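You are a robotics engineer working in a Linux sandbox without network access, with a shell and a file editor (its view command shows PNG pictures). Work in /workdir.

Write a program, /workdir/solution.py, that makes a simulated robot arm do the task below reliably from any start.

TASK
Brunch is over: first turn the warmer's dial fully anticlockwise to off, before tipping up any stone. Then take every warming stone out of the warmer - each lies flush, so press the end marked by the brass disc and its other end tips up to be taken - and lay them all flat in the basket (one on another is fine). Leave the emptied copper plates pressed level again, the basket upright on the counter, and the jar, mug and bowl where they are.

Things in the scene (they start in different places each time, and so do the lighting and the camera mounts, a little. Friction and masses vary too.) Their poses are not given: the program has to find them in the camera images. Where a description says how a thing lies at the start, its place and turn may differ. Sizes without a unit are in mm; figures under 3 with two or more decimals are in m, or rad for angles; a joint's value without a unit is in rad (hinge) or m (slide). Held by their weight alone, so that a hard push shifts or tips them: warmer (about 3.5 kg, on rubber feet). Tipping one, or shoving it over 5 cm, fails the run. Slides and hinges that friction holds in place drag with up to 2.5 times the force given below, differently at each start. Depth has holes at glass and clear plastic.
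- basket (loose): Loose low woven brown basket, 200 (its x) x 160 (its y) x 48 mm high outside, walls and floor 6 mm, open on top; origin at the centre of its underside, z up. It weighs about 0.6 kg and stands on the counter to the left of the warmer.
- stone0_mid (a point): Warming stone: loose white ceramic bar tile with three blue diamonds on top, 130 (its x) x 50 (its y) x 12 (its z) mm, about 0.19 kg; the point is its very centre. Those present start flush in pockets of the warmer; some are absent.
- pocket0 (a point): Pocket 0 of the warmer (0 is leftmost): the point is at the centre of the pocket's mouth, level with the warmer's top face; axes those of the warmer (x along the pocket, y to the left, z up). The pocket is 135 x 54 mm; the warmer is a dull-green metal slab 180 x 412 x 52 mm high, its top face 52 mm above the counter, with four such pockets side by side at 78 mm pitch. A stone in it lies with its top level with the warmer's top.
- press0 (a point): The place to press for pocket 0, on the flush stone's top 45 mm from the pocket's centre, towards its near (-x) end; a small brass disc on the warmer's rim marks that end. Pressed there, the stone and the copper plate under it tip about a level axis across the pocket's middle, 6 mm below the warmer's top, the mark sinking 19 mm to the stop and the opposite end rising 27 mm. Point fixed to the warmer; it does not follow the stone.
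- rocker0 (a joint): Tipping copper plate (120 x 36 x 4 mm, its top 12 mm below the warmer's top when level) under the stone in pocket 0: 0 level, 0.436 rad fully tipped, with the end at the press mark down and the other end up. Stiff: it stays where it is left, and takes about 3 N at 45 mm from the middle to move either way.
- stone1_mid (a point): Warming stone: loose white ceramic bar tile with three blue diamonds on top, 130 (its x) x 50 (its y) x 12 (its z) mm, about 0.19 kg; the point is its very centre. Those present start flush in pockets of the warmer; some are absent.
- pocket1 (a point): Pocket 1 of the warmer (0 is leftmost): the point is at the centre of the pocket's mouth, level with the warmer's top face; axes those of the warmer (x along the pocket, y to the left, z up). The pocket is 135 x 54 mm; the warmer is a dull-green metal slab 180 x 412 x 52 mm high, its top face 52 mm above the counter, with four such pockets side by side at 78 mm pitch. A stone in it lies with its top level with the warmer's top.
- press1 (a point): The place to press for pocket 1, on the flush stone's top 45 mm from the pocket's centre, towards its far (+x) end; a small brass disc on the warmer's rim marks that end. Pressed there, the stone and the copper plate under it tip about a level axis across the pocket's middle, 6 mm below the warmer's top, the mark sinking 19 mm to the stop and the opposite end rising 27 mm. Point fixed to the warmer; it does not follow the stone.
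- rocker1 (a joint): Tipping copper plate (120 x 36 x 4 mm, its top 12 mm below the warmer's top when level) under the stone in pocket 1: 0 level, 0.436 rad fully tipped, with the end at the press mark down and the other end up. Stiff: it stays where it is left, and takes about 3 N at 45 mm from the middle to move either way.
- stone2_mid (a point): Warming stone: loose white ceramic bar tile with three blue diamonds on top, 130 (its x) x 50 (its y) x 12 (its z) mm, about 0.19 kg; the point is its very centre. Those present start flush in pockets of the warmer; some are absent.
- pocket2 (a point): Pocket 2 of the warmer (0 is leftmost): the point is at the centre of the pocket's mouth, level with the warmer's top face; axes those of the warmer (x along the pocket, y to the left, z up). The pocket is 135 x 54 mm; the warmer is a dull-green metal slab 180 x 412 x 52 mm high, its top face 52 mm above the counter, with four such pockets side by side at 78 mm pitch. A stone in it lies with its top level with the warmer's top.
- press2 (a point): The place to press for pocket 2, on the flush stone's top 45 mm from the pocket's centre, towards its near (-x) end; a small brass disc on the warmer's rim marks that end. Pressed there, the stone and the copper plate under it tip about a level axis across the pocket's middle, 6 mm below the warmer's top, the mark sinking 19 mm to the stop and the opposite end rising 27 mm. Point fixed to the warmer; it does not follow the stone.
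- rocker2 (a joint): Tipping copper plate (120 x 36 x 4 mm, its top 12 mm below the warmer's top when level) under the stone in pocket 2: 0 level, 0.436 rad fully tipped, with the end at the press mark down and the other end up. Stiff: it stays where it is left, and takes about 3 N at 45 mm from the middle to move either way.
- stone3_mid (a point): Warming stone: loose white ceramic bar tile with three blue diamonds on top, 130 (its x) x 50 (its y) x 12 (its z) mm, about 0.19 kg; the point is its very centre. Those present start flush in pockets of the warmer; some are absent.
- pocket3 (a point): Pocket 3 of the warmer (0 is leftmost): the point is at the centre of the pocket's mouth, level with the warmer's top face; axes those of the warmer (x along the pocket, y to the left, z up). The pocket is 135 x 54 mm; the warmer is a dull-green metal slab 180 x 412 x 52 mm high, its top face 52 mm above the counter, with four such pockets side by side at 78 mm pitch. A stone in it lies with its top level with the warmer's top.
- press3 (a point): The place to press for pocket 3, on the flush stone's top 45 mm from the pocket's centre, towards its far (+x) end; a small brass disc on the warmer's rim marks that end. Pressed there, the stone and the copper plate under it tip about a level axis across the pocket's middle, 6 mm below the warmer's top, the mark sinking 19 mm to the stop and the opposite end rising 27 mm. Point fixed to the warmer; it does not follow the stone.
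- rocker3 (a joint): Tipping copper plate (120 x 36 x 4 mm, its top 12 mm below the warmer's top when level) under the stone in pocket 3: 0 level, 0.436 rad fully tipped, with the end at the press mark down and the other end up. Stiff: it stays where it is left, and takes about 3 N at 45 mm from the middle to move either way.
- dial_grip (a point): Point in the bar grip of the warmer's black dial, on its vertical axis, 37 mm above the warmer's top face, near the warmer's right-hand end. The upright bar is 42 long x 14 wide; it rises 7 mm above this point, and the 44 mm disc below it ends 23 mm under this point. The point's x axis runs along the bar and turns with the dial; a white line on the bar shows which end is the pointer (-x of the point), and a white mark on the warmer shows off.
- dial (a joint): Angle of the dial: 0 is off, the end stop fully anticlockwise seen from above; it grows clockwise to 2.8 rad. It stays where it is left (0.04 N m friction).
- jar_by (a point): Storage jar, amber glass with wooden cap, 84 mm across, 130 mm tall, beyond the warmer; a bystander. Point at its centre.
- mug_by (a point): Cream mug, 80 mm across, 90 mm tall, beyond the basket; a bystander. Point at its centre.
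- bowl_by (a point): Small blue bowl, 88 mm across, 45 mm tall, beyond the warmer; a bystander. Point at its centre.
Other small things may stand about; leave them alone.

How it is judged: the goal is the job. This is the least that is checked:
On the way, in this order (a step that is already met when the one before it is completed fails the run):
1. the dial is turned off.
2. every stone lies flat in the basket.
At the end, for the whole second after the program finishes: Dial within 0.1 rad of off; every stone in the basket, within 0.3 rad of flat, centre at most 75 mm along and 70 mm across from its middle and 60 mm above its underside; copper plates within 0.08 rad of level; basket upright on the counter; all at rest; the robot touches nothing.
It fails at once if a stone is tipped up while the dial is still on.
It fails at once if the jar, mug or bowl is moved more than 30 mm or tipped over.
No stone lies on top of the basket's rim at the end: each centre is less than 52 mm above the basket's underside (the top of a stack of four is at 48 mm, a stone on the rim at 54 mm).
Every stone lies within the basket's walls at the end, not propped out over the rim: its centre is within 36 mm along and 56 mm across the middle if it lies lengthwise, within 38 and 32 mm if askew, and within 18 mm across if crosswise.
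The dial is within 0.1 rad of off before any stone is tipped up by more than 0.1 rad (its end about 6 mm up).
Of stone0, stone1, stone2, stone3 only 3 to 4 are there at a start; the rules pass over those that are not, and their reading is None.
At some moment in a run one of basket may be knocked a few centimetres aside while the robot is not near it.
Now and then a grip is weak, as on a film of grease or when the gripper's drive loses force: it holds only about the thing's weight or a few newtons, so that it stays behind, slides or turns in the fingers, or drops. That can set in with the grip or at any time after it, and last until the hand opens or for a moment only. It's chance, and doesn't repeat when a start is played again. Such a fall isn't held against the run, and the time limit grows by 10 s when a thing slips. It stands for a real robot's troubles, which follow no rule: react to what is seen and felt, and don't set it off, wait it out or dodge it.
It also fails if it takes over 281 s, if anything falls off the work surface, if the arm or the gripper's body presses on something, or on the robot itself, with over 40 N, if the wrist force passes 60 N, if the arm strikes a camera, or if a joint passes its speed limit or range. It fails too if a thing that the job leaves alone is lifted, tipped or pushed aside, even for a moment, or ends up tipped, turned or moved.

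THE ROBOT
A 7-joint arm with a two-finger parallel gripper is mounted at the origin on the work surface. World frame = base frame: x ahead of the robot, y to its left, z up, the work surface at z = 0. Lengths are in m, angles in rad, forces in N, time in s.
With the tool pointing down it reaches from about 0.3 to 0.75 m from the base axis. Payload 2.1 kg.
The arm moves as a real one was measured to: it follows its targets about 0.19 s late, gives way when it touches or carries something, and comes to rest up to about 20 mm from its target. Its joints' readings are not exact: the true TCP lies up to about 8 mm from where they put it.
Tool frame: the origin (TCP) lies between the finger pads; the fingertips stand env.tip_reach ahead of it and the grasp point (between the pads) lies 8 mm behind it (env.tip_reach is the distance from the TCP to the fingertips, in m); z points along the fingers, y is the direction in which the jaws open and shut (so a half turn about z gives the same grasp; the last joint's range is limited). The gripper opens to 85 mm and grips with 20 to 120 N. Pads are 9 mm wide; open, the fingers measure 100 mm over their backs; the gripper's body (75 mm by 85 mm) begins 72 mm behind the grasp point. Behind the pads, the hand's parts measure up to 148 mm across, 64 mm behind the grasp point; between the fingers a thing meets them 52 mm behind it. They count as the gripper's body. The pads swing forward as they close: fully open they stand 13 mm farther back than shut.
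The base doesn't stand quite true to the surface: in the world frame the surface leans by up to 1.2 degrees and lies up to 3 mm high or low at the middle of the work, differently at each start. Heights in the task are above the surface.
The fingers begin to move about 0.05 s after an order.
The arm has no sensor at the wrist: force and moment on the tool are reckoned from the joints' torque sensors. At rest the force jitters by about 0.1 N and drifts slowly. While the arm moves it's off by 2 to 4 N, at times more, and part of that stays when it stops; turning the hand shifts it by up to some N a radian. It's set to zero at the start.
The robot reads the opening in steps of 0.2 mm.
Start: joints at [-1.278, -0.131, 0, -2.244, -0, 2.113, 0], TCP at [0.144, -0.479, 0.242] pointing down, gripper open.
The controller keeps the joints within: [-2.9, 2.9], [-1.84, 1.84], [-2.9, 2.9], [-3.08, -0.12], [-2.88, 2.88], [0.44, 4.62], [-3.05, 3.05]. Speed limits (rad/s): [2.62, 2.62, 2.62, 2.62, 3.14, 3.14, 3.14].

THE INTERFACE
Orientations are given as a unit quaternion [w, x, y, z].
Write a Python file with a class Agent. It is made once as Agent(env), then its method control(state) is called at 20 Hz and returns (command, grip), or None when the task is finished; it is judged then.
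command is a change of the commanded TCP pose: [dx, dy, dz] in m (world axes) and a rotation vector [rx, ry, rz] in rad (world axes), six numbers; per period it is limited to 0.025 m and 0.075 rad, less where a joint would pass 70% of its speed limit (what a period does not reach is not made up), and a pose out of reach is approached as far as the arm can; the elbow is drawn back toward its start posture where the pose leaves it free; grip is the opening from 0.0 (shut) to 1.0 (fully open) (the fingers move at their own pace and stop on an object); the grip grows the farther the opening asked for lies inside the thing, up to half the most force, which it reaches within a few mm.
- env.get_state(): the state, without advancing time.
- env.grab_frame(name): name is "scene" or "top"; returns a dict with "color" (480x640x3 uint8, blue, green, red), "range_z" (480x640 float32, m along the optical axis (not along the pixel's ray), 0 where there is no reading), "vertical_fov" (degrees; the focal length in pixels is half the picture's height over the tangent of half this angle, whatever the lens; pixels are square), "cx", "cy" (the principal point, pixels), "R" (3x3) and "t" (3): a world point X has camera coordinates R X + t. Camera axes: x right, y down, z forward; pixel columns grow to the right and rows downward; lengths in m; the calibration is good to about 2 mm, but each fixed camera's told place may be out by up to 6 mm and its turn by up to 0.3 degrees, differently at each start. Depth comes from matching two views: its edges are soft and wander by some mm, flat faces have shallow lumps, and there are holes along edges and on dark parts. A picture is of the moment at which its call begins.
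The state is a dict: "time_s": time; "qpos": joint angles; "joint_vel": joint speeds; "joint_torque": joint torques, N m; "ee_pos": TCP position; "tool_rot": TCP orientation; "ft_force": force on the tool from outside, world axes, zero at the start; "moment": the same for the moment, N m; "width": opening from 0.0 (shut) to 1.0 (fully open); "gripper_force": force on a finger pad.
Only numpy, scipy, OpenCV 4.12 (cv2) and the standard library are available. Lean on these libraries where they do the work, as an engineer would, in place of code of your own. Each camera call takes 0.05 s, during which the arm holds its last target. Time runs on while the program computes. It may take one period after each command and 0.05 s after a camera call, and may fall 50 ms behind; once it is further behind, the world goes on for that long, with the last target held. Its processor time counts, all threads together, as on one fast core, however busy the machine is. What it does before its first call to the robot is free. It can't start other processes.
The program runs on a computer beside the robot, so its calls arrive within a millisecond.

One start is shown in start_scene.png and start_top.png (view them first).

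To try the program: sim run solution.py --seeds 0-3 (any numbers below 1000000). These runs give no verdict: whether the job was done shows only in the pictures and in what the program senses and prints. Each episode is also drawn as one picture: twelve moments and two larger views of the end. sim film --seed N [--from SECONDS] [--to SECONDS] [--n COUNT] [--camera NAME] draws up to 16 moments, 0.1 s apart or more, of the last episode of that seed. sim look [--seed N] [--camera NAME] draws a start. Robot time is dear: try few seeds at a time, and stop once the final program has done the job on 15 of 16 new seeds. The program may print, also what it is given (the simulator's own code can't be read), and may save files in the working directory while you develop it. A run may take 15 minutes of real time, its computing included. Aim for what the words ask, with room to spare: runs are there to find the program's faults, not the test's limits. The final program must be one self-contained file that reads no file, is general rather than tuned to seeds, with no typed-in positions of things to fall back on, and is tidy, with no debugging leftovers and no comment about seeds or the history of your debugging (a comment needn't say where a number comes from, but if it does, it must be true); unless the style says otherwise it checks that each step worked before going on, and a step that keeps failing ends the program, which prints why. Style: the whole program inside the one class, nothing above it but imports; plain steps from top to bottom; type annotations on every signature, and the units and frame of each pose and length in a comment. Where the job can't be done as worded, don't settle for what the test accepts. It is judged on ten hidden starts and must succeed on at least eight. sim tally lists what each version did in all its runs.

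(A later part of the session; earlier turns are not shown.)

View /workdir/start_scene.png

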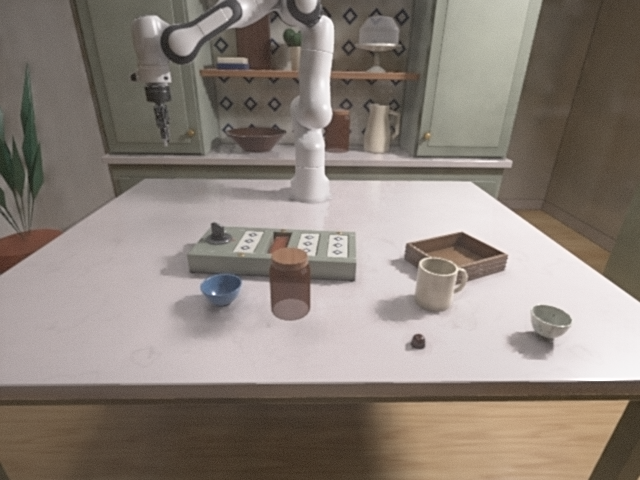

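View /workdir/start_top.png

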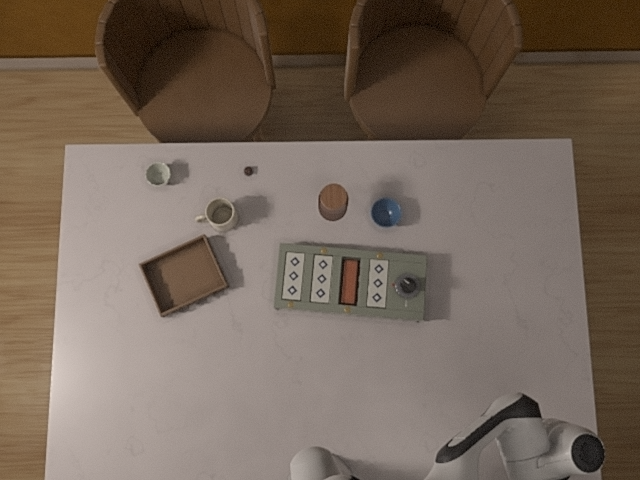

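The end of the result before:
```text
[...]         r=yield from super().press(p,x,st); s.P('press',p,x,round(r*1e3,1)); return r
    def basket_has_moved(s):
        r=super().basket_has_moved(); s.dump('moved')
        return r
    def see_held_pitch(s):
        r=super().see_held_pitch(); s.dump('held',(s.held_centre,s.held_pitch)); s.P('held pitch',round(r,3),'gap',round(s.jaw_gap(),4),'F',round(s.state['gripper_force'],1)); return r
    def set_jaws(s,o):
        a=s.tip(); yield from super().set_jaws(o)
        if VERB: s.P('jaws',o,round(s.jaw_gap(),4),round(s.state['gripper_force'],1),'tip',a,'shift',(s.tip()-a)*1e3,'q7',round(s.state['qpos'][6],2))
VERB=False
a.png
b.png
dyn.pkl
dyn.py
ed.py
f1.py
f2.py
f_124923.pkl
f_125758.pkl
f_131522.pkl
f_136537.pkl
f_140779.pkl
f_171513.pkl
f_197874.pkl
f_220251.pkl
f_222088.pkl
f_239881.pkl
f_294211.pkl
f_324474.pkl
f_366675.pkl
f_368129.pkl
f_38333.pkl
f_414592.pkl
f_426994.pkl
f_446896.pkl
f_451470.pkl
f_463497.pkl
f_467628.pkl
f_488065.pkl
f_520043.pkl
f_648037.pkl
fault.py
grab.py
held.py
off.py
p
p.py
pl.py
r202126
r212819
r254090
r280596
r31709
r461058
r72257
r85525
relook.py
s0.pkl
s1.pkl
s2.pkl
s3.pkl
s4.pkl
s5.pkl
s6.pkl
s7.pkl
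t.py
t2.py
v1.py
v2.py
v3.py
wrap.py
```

```bash
cd /workdir && sed -n 240,279p solution.py; echo ......; sed -n 680,775p solution.py; grep -n "redness" solution.py; cat dev/held.py dev/fault.py dev/f1.py dev/f2.py
```

```text
    def tip_up(self, pocket: int) -> Step:
        """Presses the stone's marked end down to the stop."""
        sunk = yield from self.press(pocket, self.MARKED_END[pocket] * self.PRESS_X, 0.012)  # m
        if sunk < 0.014:
            raise self.Setback(f"the stone in pocket {pocket} sank only {sunk * 1000:.0f} mm")

    def level_plates(self) -> Step:
        """Presses each plate's raised end down to its level stop, 12 mm below the warmer's top."""
        for pocket in range(4):
            sunk = yield from self.press(pocket, -self.MARKED_END[pocket] * self.PRESS_X, 0.024)  # m
            if abs(sunk - self.STONE_THICK) > 0.003:
                raise self.Setback(f"plate {pocket} stopped {sunk * 1000:.0f} mm down")
        yield from self.step_back_and_look()

    def press(self, pocket: int, x: float, start: float) -> Step:
        """Presses down at x (m, warmer frame), from start (m) above the top; returns the depth reached (m)."""
        self.opening = 0.0
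        top = self.pocket_point(pocket, x, 0.0)  # m, counter frame
        above = top + [0.0, 0.0, start]  # m, counter frame
        yield from self.travel(self.pose(above, self.handy_yaw(self.warmer[2], top)), self.WARMER_TOP + 0.040)
        yield from self.settle(0.003)
        yield from self.feel(self.DOWN, start + 0.030, speed=0.035, force=17.0)
        sunk = top[2] - self.tip()[2]
        yield from self.rise(self.WARMER_TOP + 0.035)
        return sunk

    def pick_from_pocket(self, pocket: int) -> Step:
        """Grips the raised half of a tipped stone as near its middle as the warmer's top allows."""
        raised = -self.MARKED_END[pocket]
        grip = self.pocket_point(pocket, raised * self.GRASP_X, 0.0025)  # m, counter frame
        yaw = self.handy_yaw(self.warmer[2], grip)
        pitch = raised * self.TIP_ANGLE * np.cos(yaw - self.warmer[2])
        centre = self.pocket_point(pocket, -raised * 0.006, -0.009)  # m, counter frame; it slides to the pocket's end
        yield from self.pick_up(grip, yaw, pitch, centre, self.PICK_OPENING)

    def pick_up_stray(self, stone: Stone) -> Step:
        """Grips a stone that lies anywhere else, as near its middle and with as wide a hand as there is room for."""
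        axis = self.rotation(self.pose(stone.centre, stone.yaw, stone.pitch)).apply([1.0, 0.0, 0.0])
        across = np.array([-np.sin(stone.yaw), np.cos(stone.yaw), 0.0])
        options = []
......
                outline = (inner / inner.sum() - outer / outer.sum()) * scale ** 0.5
                size = np.minimum(along / scale, np.abs(along / scale - self.DIAMOND_PITCH)) + across
                diamonds, face = np.exp(-((size - 0.010) / 0.003) ** 2), 1.0 * (outside < -0.003)
                shapes.append((yaw, length))
                templates.append(np.concatenate([outline, face / face.sum() - diamonds / diamonds.sum()]))
        return shapes, np.round(templates, 7).astype(np.float32)

    def find_stones(self) -> list[Stone]:
        """Matches the templates to everything pale and raised, the best match first."""
        ribs = np.array([[x, y - 0.039] for x in (-0.05, 0.0, 0.05) for y in self.POCKET_Y[:3]])  # m, warmer frame
        ribs = self.to_counter(self.warmer, ribs)
        paint_green = np.percentile(self.sample(self.greenness, ribs, self.WARMER_TOP), 70)
        paint_bright = np.percentile(self.sample(self.brightness, ribs, self.WARMER_TOP), 50)
        paint = (self.greenness > paint_green - 0.020) & (self.brightness < 1.25 * paint_bright)
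        paint = cv2.morphologyEx(paint.astype(np.uint8), cv2.MORPH_OPEN, np.ones((3, 3))) > 0
        pale = (self.redness < 0.2) & ~(paint & self.inside(self.warmer, self.WARMER_HALF + 0.025))
        dial = np.linalg.norm(self.grid - self.to_counter(self.warmer, self.DIAL_XY), axis=2) < 0.040
        mask = pale & (self.height > 0.006) & (self.height < 0.140) & ~self.clutter & ~(dial & (self.brightness < 0.7))
        mask &= np.linalg.norm(self.grid, axis=2) > 0.22
        disc = cv2.getStructuringElement(cv2.MORPH_ELLIPSE, (9, 9))
        self.stone_mask = cv2.morphologyEx(mask.astype(np.uint8), cv2.MORPH_OPEN, disc)
        relief = self.stone_mask + np.clip(self.height, 0.0, 0.140) / 0.050
        shade = self.brightness / np.maximum(cv2.dilate(self.brightness, disc), 0.1)
        layers = np.pad(np.array([relief, 2 * shade], np.float32), ((0, 0), *[(self.PATCH, self.PATCH)] * 2), "edge")
        rows, columns = np.nonzero(cv2.erode(self.stone_mask, cv2.getStructuringElement(cv2.MORPH_ELLIPSE, (13, 13))))
        windows = np.lib.stride_tricks.sliding_window_view(layers, (2 * self.PATCH + 1,) * 2, axis=(1, 2))
        patches = np.moveaxis(windows, 0, 2)[rows, columns].reshape(len(rows), self.templates.shape[1])
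        scores = patches @ self.templates.T
        best, middles = scores.max(axis=1), self.grid[rows, columns]
        stones, claimed = [], np.zeros(mask.shape, bool)
        while len(best) and best.max() > 0.4:
            index = int(np.argmax(best))
            yaw, length = self.shapes[int(np.argmax(scores[index]))]
            place, half = np.array([*middles[index], yaw]), np.array([length, self.STONE_WIDTH]) / 2
            face = self.inside(place, half - 0.008)
            if (self.stone_mask[face] > 0).mean() > 0.8 and claimed[face].mean() < 0.1:
                stones.append(self.measure_stone(place, length, face))
                claimed |= self.inside(place, half)
                best[claimed[rows, columns]] = 0.0
            best[np.linalg.norm(middles - middles[index], axis=1) < 0.008] = 0.0
        return stones

    def measure_stone(self, place: np.ndarray, length: float, face: np.ndarray) -> Stone:
        """A stone's pose from its place and length (m) in the plan and the heights on its face."""
        cells, heights = self.grid[face], self.height[face]
        from_wall = np.abs(self.beyond(self.basket, self.BASKET_HALF, cells) + self.BASKET_WALL / 2)
        weights = np.where(from_wall < 0.018, 0.1, 1.0)  # the basket's walls blur into the heights beside them
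        terms = np.column_stack([self.to_local(place, cells), np.ones(len(cells))])
        rise, side_rise, top = np.linalg.lstsq(terms * weights[:, None], heights * weights, rcond=None)[0]
        along = np.array([-length / 2, length / 2])
        ends = self.lift(self.to_counter(place, np.outer(along, [1.0, 0.0])), top + rise * along)  # m, counter frame
        axis = ends[1] - ends[0]
        yaw, pitch = np.arctan2(axis[1], axis[0]), np.arctan2(axis[2], np.hypot(*axis[:2]))
        centre = np.mean(ends, axis=0) + self.rotation(self.pose(axis, yaw, pitch)).apply([0, 0, self.STONE_THICK / 2])
        return self.Stone(centre, yaw, pitch, np.arctan(side_rise), np.linalg.norm(axis) > 0.112)

    def glance(self, camera: str) -> tuple[np.ndarray, np.ndarray, np.ndarray]:
        """Brightness, redness and point (m, counter frame) of each pixel of a camera's own picture."""
        colour, points, _ = self.photograph(camera, 2)
        counter = np.all(np.abs(points - [0.50, 0.0, 0.0]) < [0.40, 0.65, 0.020], axis=2)
        points[..., 2] -= np.median(points[counter][:, 2])
        colour /= np.median(colour[counter], axis=0)
        return colour.mean(axis=2), self.tints(colour)[0], points

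    def basket_has_moved(self) -> bool:
        """Whether, since the last look, brown has come or gone about the basket where the arm does not hide it."""
        changed = 0  # pixels
        for camera, before in self.last_redness.items():
            _, redness, points = self.glance(camera)
            hidden = cv2.dilate((points[..., 2] > 0.065).astype(np.uint8), np.ones((9, 9))) > 0
            around = (self.beyond(self.basket, self.BASKET_HALF, points[..., :2]) < 0.07) & (points[..., 2] > -0.02)
            around &= (self.beyond(self.warmer, self.WARMER_HALF, points[..., :2]) > 0.0) & ~hidden
            come = (redness > 0.17) & (cv2.dilate(before, np.ones((3, 3))) < 0.10)
            gone = (redness < 0.10) & (cv2.erode(before, np.ones((3, 3))) > 0.17)
            changed += np.count_nonzero(around & (come | gone))
        return changed > 25

    def see_held_pitch(self) -> float:
        """The held stone's pitch along the hand's yaw, from the main axis of the pale points about the pads."""
        brightness, redness, points = self.glance("scene")
        pale = (np.abs(redness) < 0.2) & (brightness > 0.4) & (points[..., 2] > 0.06)
        offsets = points[pale] - self.tip()  # m, counter axes
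        along, across = self.to_local(np.array([0.0, 0.0, self.hand_yaw()]), offsets[:, :2]).T
        keep = (np.abs(across) < 0.035) & (np.hypot(along, offsets[:, 2]) < 0.125) & (offsets[:, 2] < 0.045)
        in_hand = self.hand_rotation().inv().apply(offsets)  # m, hand frame
        keep &= (np.abs(in_hand[:, 0]) > 0.028) | (in_hand[:, 2] > -0.015)  # not the fingers' blurred edges
        profile = np.column_stack([along, offsets[:, 2]])[keep]
        if len(profile) < 40:
            return self.hand_pitch() + self.held_pitch
        forward, up, _, _ = cv2.fitLine(profile.astype(np.float32), cv2.DIST_WELSCH, 0.008, 1e-4, 1e-3).ravel()
        pitch = float(np.arctan2(up * np.sign(forward), abs(forward)))
        if abs(pitch) > 1.0 and abs(self.held_centre[0]) > 0.010:  # the longer end is the one that hangs down
            pitch = (pitch * -np.sign(self.held_centre[0]) % np.pi) * -np.sign(self.held_centre[0])
        return pitch

    def lift(self, seen: np.ndarray, heights: np.ndarray) -> np.ndarray:
88:        self.brightness = self.redness = self.greenness = np.zeros(rows.shape, np.float32)
93:        self.last_redness: dict[str, np.ndarray] = {}  # of each camera's own picture
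534:        standing = ((self.height > 0.012) | (np.abs(self.redness) > 0.28)) & ~known
537:        self.brown_clutter = (cv2.dilate(self.redness, np.ones((3, 3))) > 0.28) & ~known
572:            self.last_redness = {camera: self.glance(camera)[1] for camera in ("top", "scene")}
596:        self.redness, self.greenness = self.tints(colour)
619:        brass = np.clip(self.redness - 0.15, 0.0, None) * (self.greenness > 0.0)
636:        brown = (self.redness > 0.28) & (np.abs(self.height - 0.025) < 0.045)
695:        pale = (self.redness < 0.2) & ~(paint & self.inside(self.warmer, self.WARMER_HALF + 0.025))
737:        """Brightness, redness and point (m, counter frame) of each pixel of a camera's own picture."""
747:        for camera, before in self.last_redness.items():
748:            _, redness, points = self.glance(camera)
752:            come = (redness > 0.17) & (cv2.dilate(before, np.ones((3, 3))) < 0.10)
753:            gone = (redness < 0.10) & (cv2.erode(before, np.ones((3, 3))) > 0.17)
759:        brightness, redness, points = self.glance("scene")
760:        pale = (np.abs(redness) < 0.2) & (brightness > 0.4) & (points[..., 2] > 0.06)
from off import *
import glob
def load(d):
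    st,buf,*_=pickle.load(open(d+'/00_look.pkl','rb'))
    fr={n:[f for m,f in buf if m==n] for n in('top','scene')}
    a=Agent(Env(fr)); a.state=st; a.survey(); return a
def put(a,p):
    st,buf,he,tg,ex=pickle.load(open(p,'rb')); a.state=st; a.hand_error=he; a.target=tg
    a.env.fr={n:[f for m,f in buf if m==n] for n in('top','scene')}; return ex
if __name__=='__main__':
  ims=[]
  for d in sys.argv[1:]:
    a=load(d)
    for p in sorted(glob.glob(d+'/*held.pkl')):
        a.held_centre,a.held_pitch=put(a,p); r=a.see_held_pitch()
        off=a.see_from_front()[1]-a.tip(); al,ac=a.to_local(np.r_[0,0,a.hand_yaw()],off[:,:2]).T
        im=np.zeros((260,300,3),'u1')
        for x,y,z in zip(al,ac,off[:,2]):
            if abs(y)<.05 and abs(x)<.15 and -.15<z<.1: cv2.circle(im,(int(150+x*1e3),int(100-z*1e3)),0,(255,255,255) if abs(y)<.035 else (0,0,255))
        cv2.line(im,(int(150-120*np.cos(r)),int(94+120*np.sin(r))),(int(150+120*np.cos(r)),int(94-120*np.sin(r))),(0,255,0))
        cv2.putText(im,f'{p[-11:-9]} {r:.2f} exp {a.held_pitch-a.hand_rotation().as_euler("xyz")[1]:.2f} c{a.held_centre[0]:.3f}',(3,250),0,.5,(0,255,255))
        f=a.env.fr['scene'][0]; F=240/np.tan(np.radians(f['vertical_fov'])/2); c=f['R']@a.state['ee_pos']+f['t']; u,v=c[:2]/c[2]*F+[f['cx'],f['cy']]
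        ims.append(np.vstack([im,cv2.resize(cv2.getRectSubPix(f['color'],(120,104),(u,v)),(300,260),interpolation=2)]))
  while len(ims)%6: ims.append(ims[0]*0)
  cv2.imwrite('a.png',np.vstack([np.hstack(ims[i:i+6]) for i in range(0,len(ims),6)]))
# development only: provokes drops and swings to exercise the recovery steps
import sys; sys.path[:0]=['/workdir','/workdir/dev']
import wrap, numpy as np
class Agent(wrap.Agent):
    PLAN=[]
    def __init__(s,env): super().__init__(env); s.plan=list(s.PLAN); s.f=None
    def pick_from_pocket(s,p):
        s.f=None; s.next=s.plan.pop(0) if s.plan else None; s.t0=None; s.inpocket=True
        yield from super().pick_from_pocket(p)
    def grips(s,w,t):
        r=super().grips(w,t)
        if w>.03 and getattr(s,'inpocket',0): s.f=s.next; s.inpocket=False
        return r
    def control(s,st):
        r=super().control(st)
        if r is None or not s.f: return r
        kind,where,val,dur=s.f; p=s.tip()
        if s.t0 is None:
            d=np.linalg.norm(p[:2]-s.basket[:2])
            if (where=='z' and p[2]>val) or (where=='d' and d<val) or (where=='low' and d<.06 and p[2]<val): s.t0=st['time_s']; s.P('FAULT',s.f,p)
        if s.t0 is not None:
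            if st['time_s']-s.t0<dur and s.opening==0: return r[0],kind/85
            s.f=None
        return r
import sys; sys.path[:0]=['/workdir','/workdir/dev']
import fault
class Agent(fault.Agent):
    PLAN=[(49.7,'z',.10,1.0),(60,'d',.16,.5),(60,'z',.12,.5),(60,'low',.13,.5)]
import sys; sys.path[:0]=['/workdir','/workdir/dev']
import fault
class Agent(fault.Agent):
    PLAN=[None,(49.5,'z',.16,9.0),(60,'d',.27,.5),(49.6,'low',.15,9.)]
```

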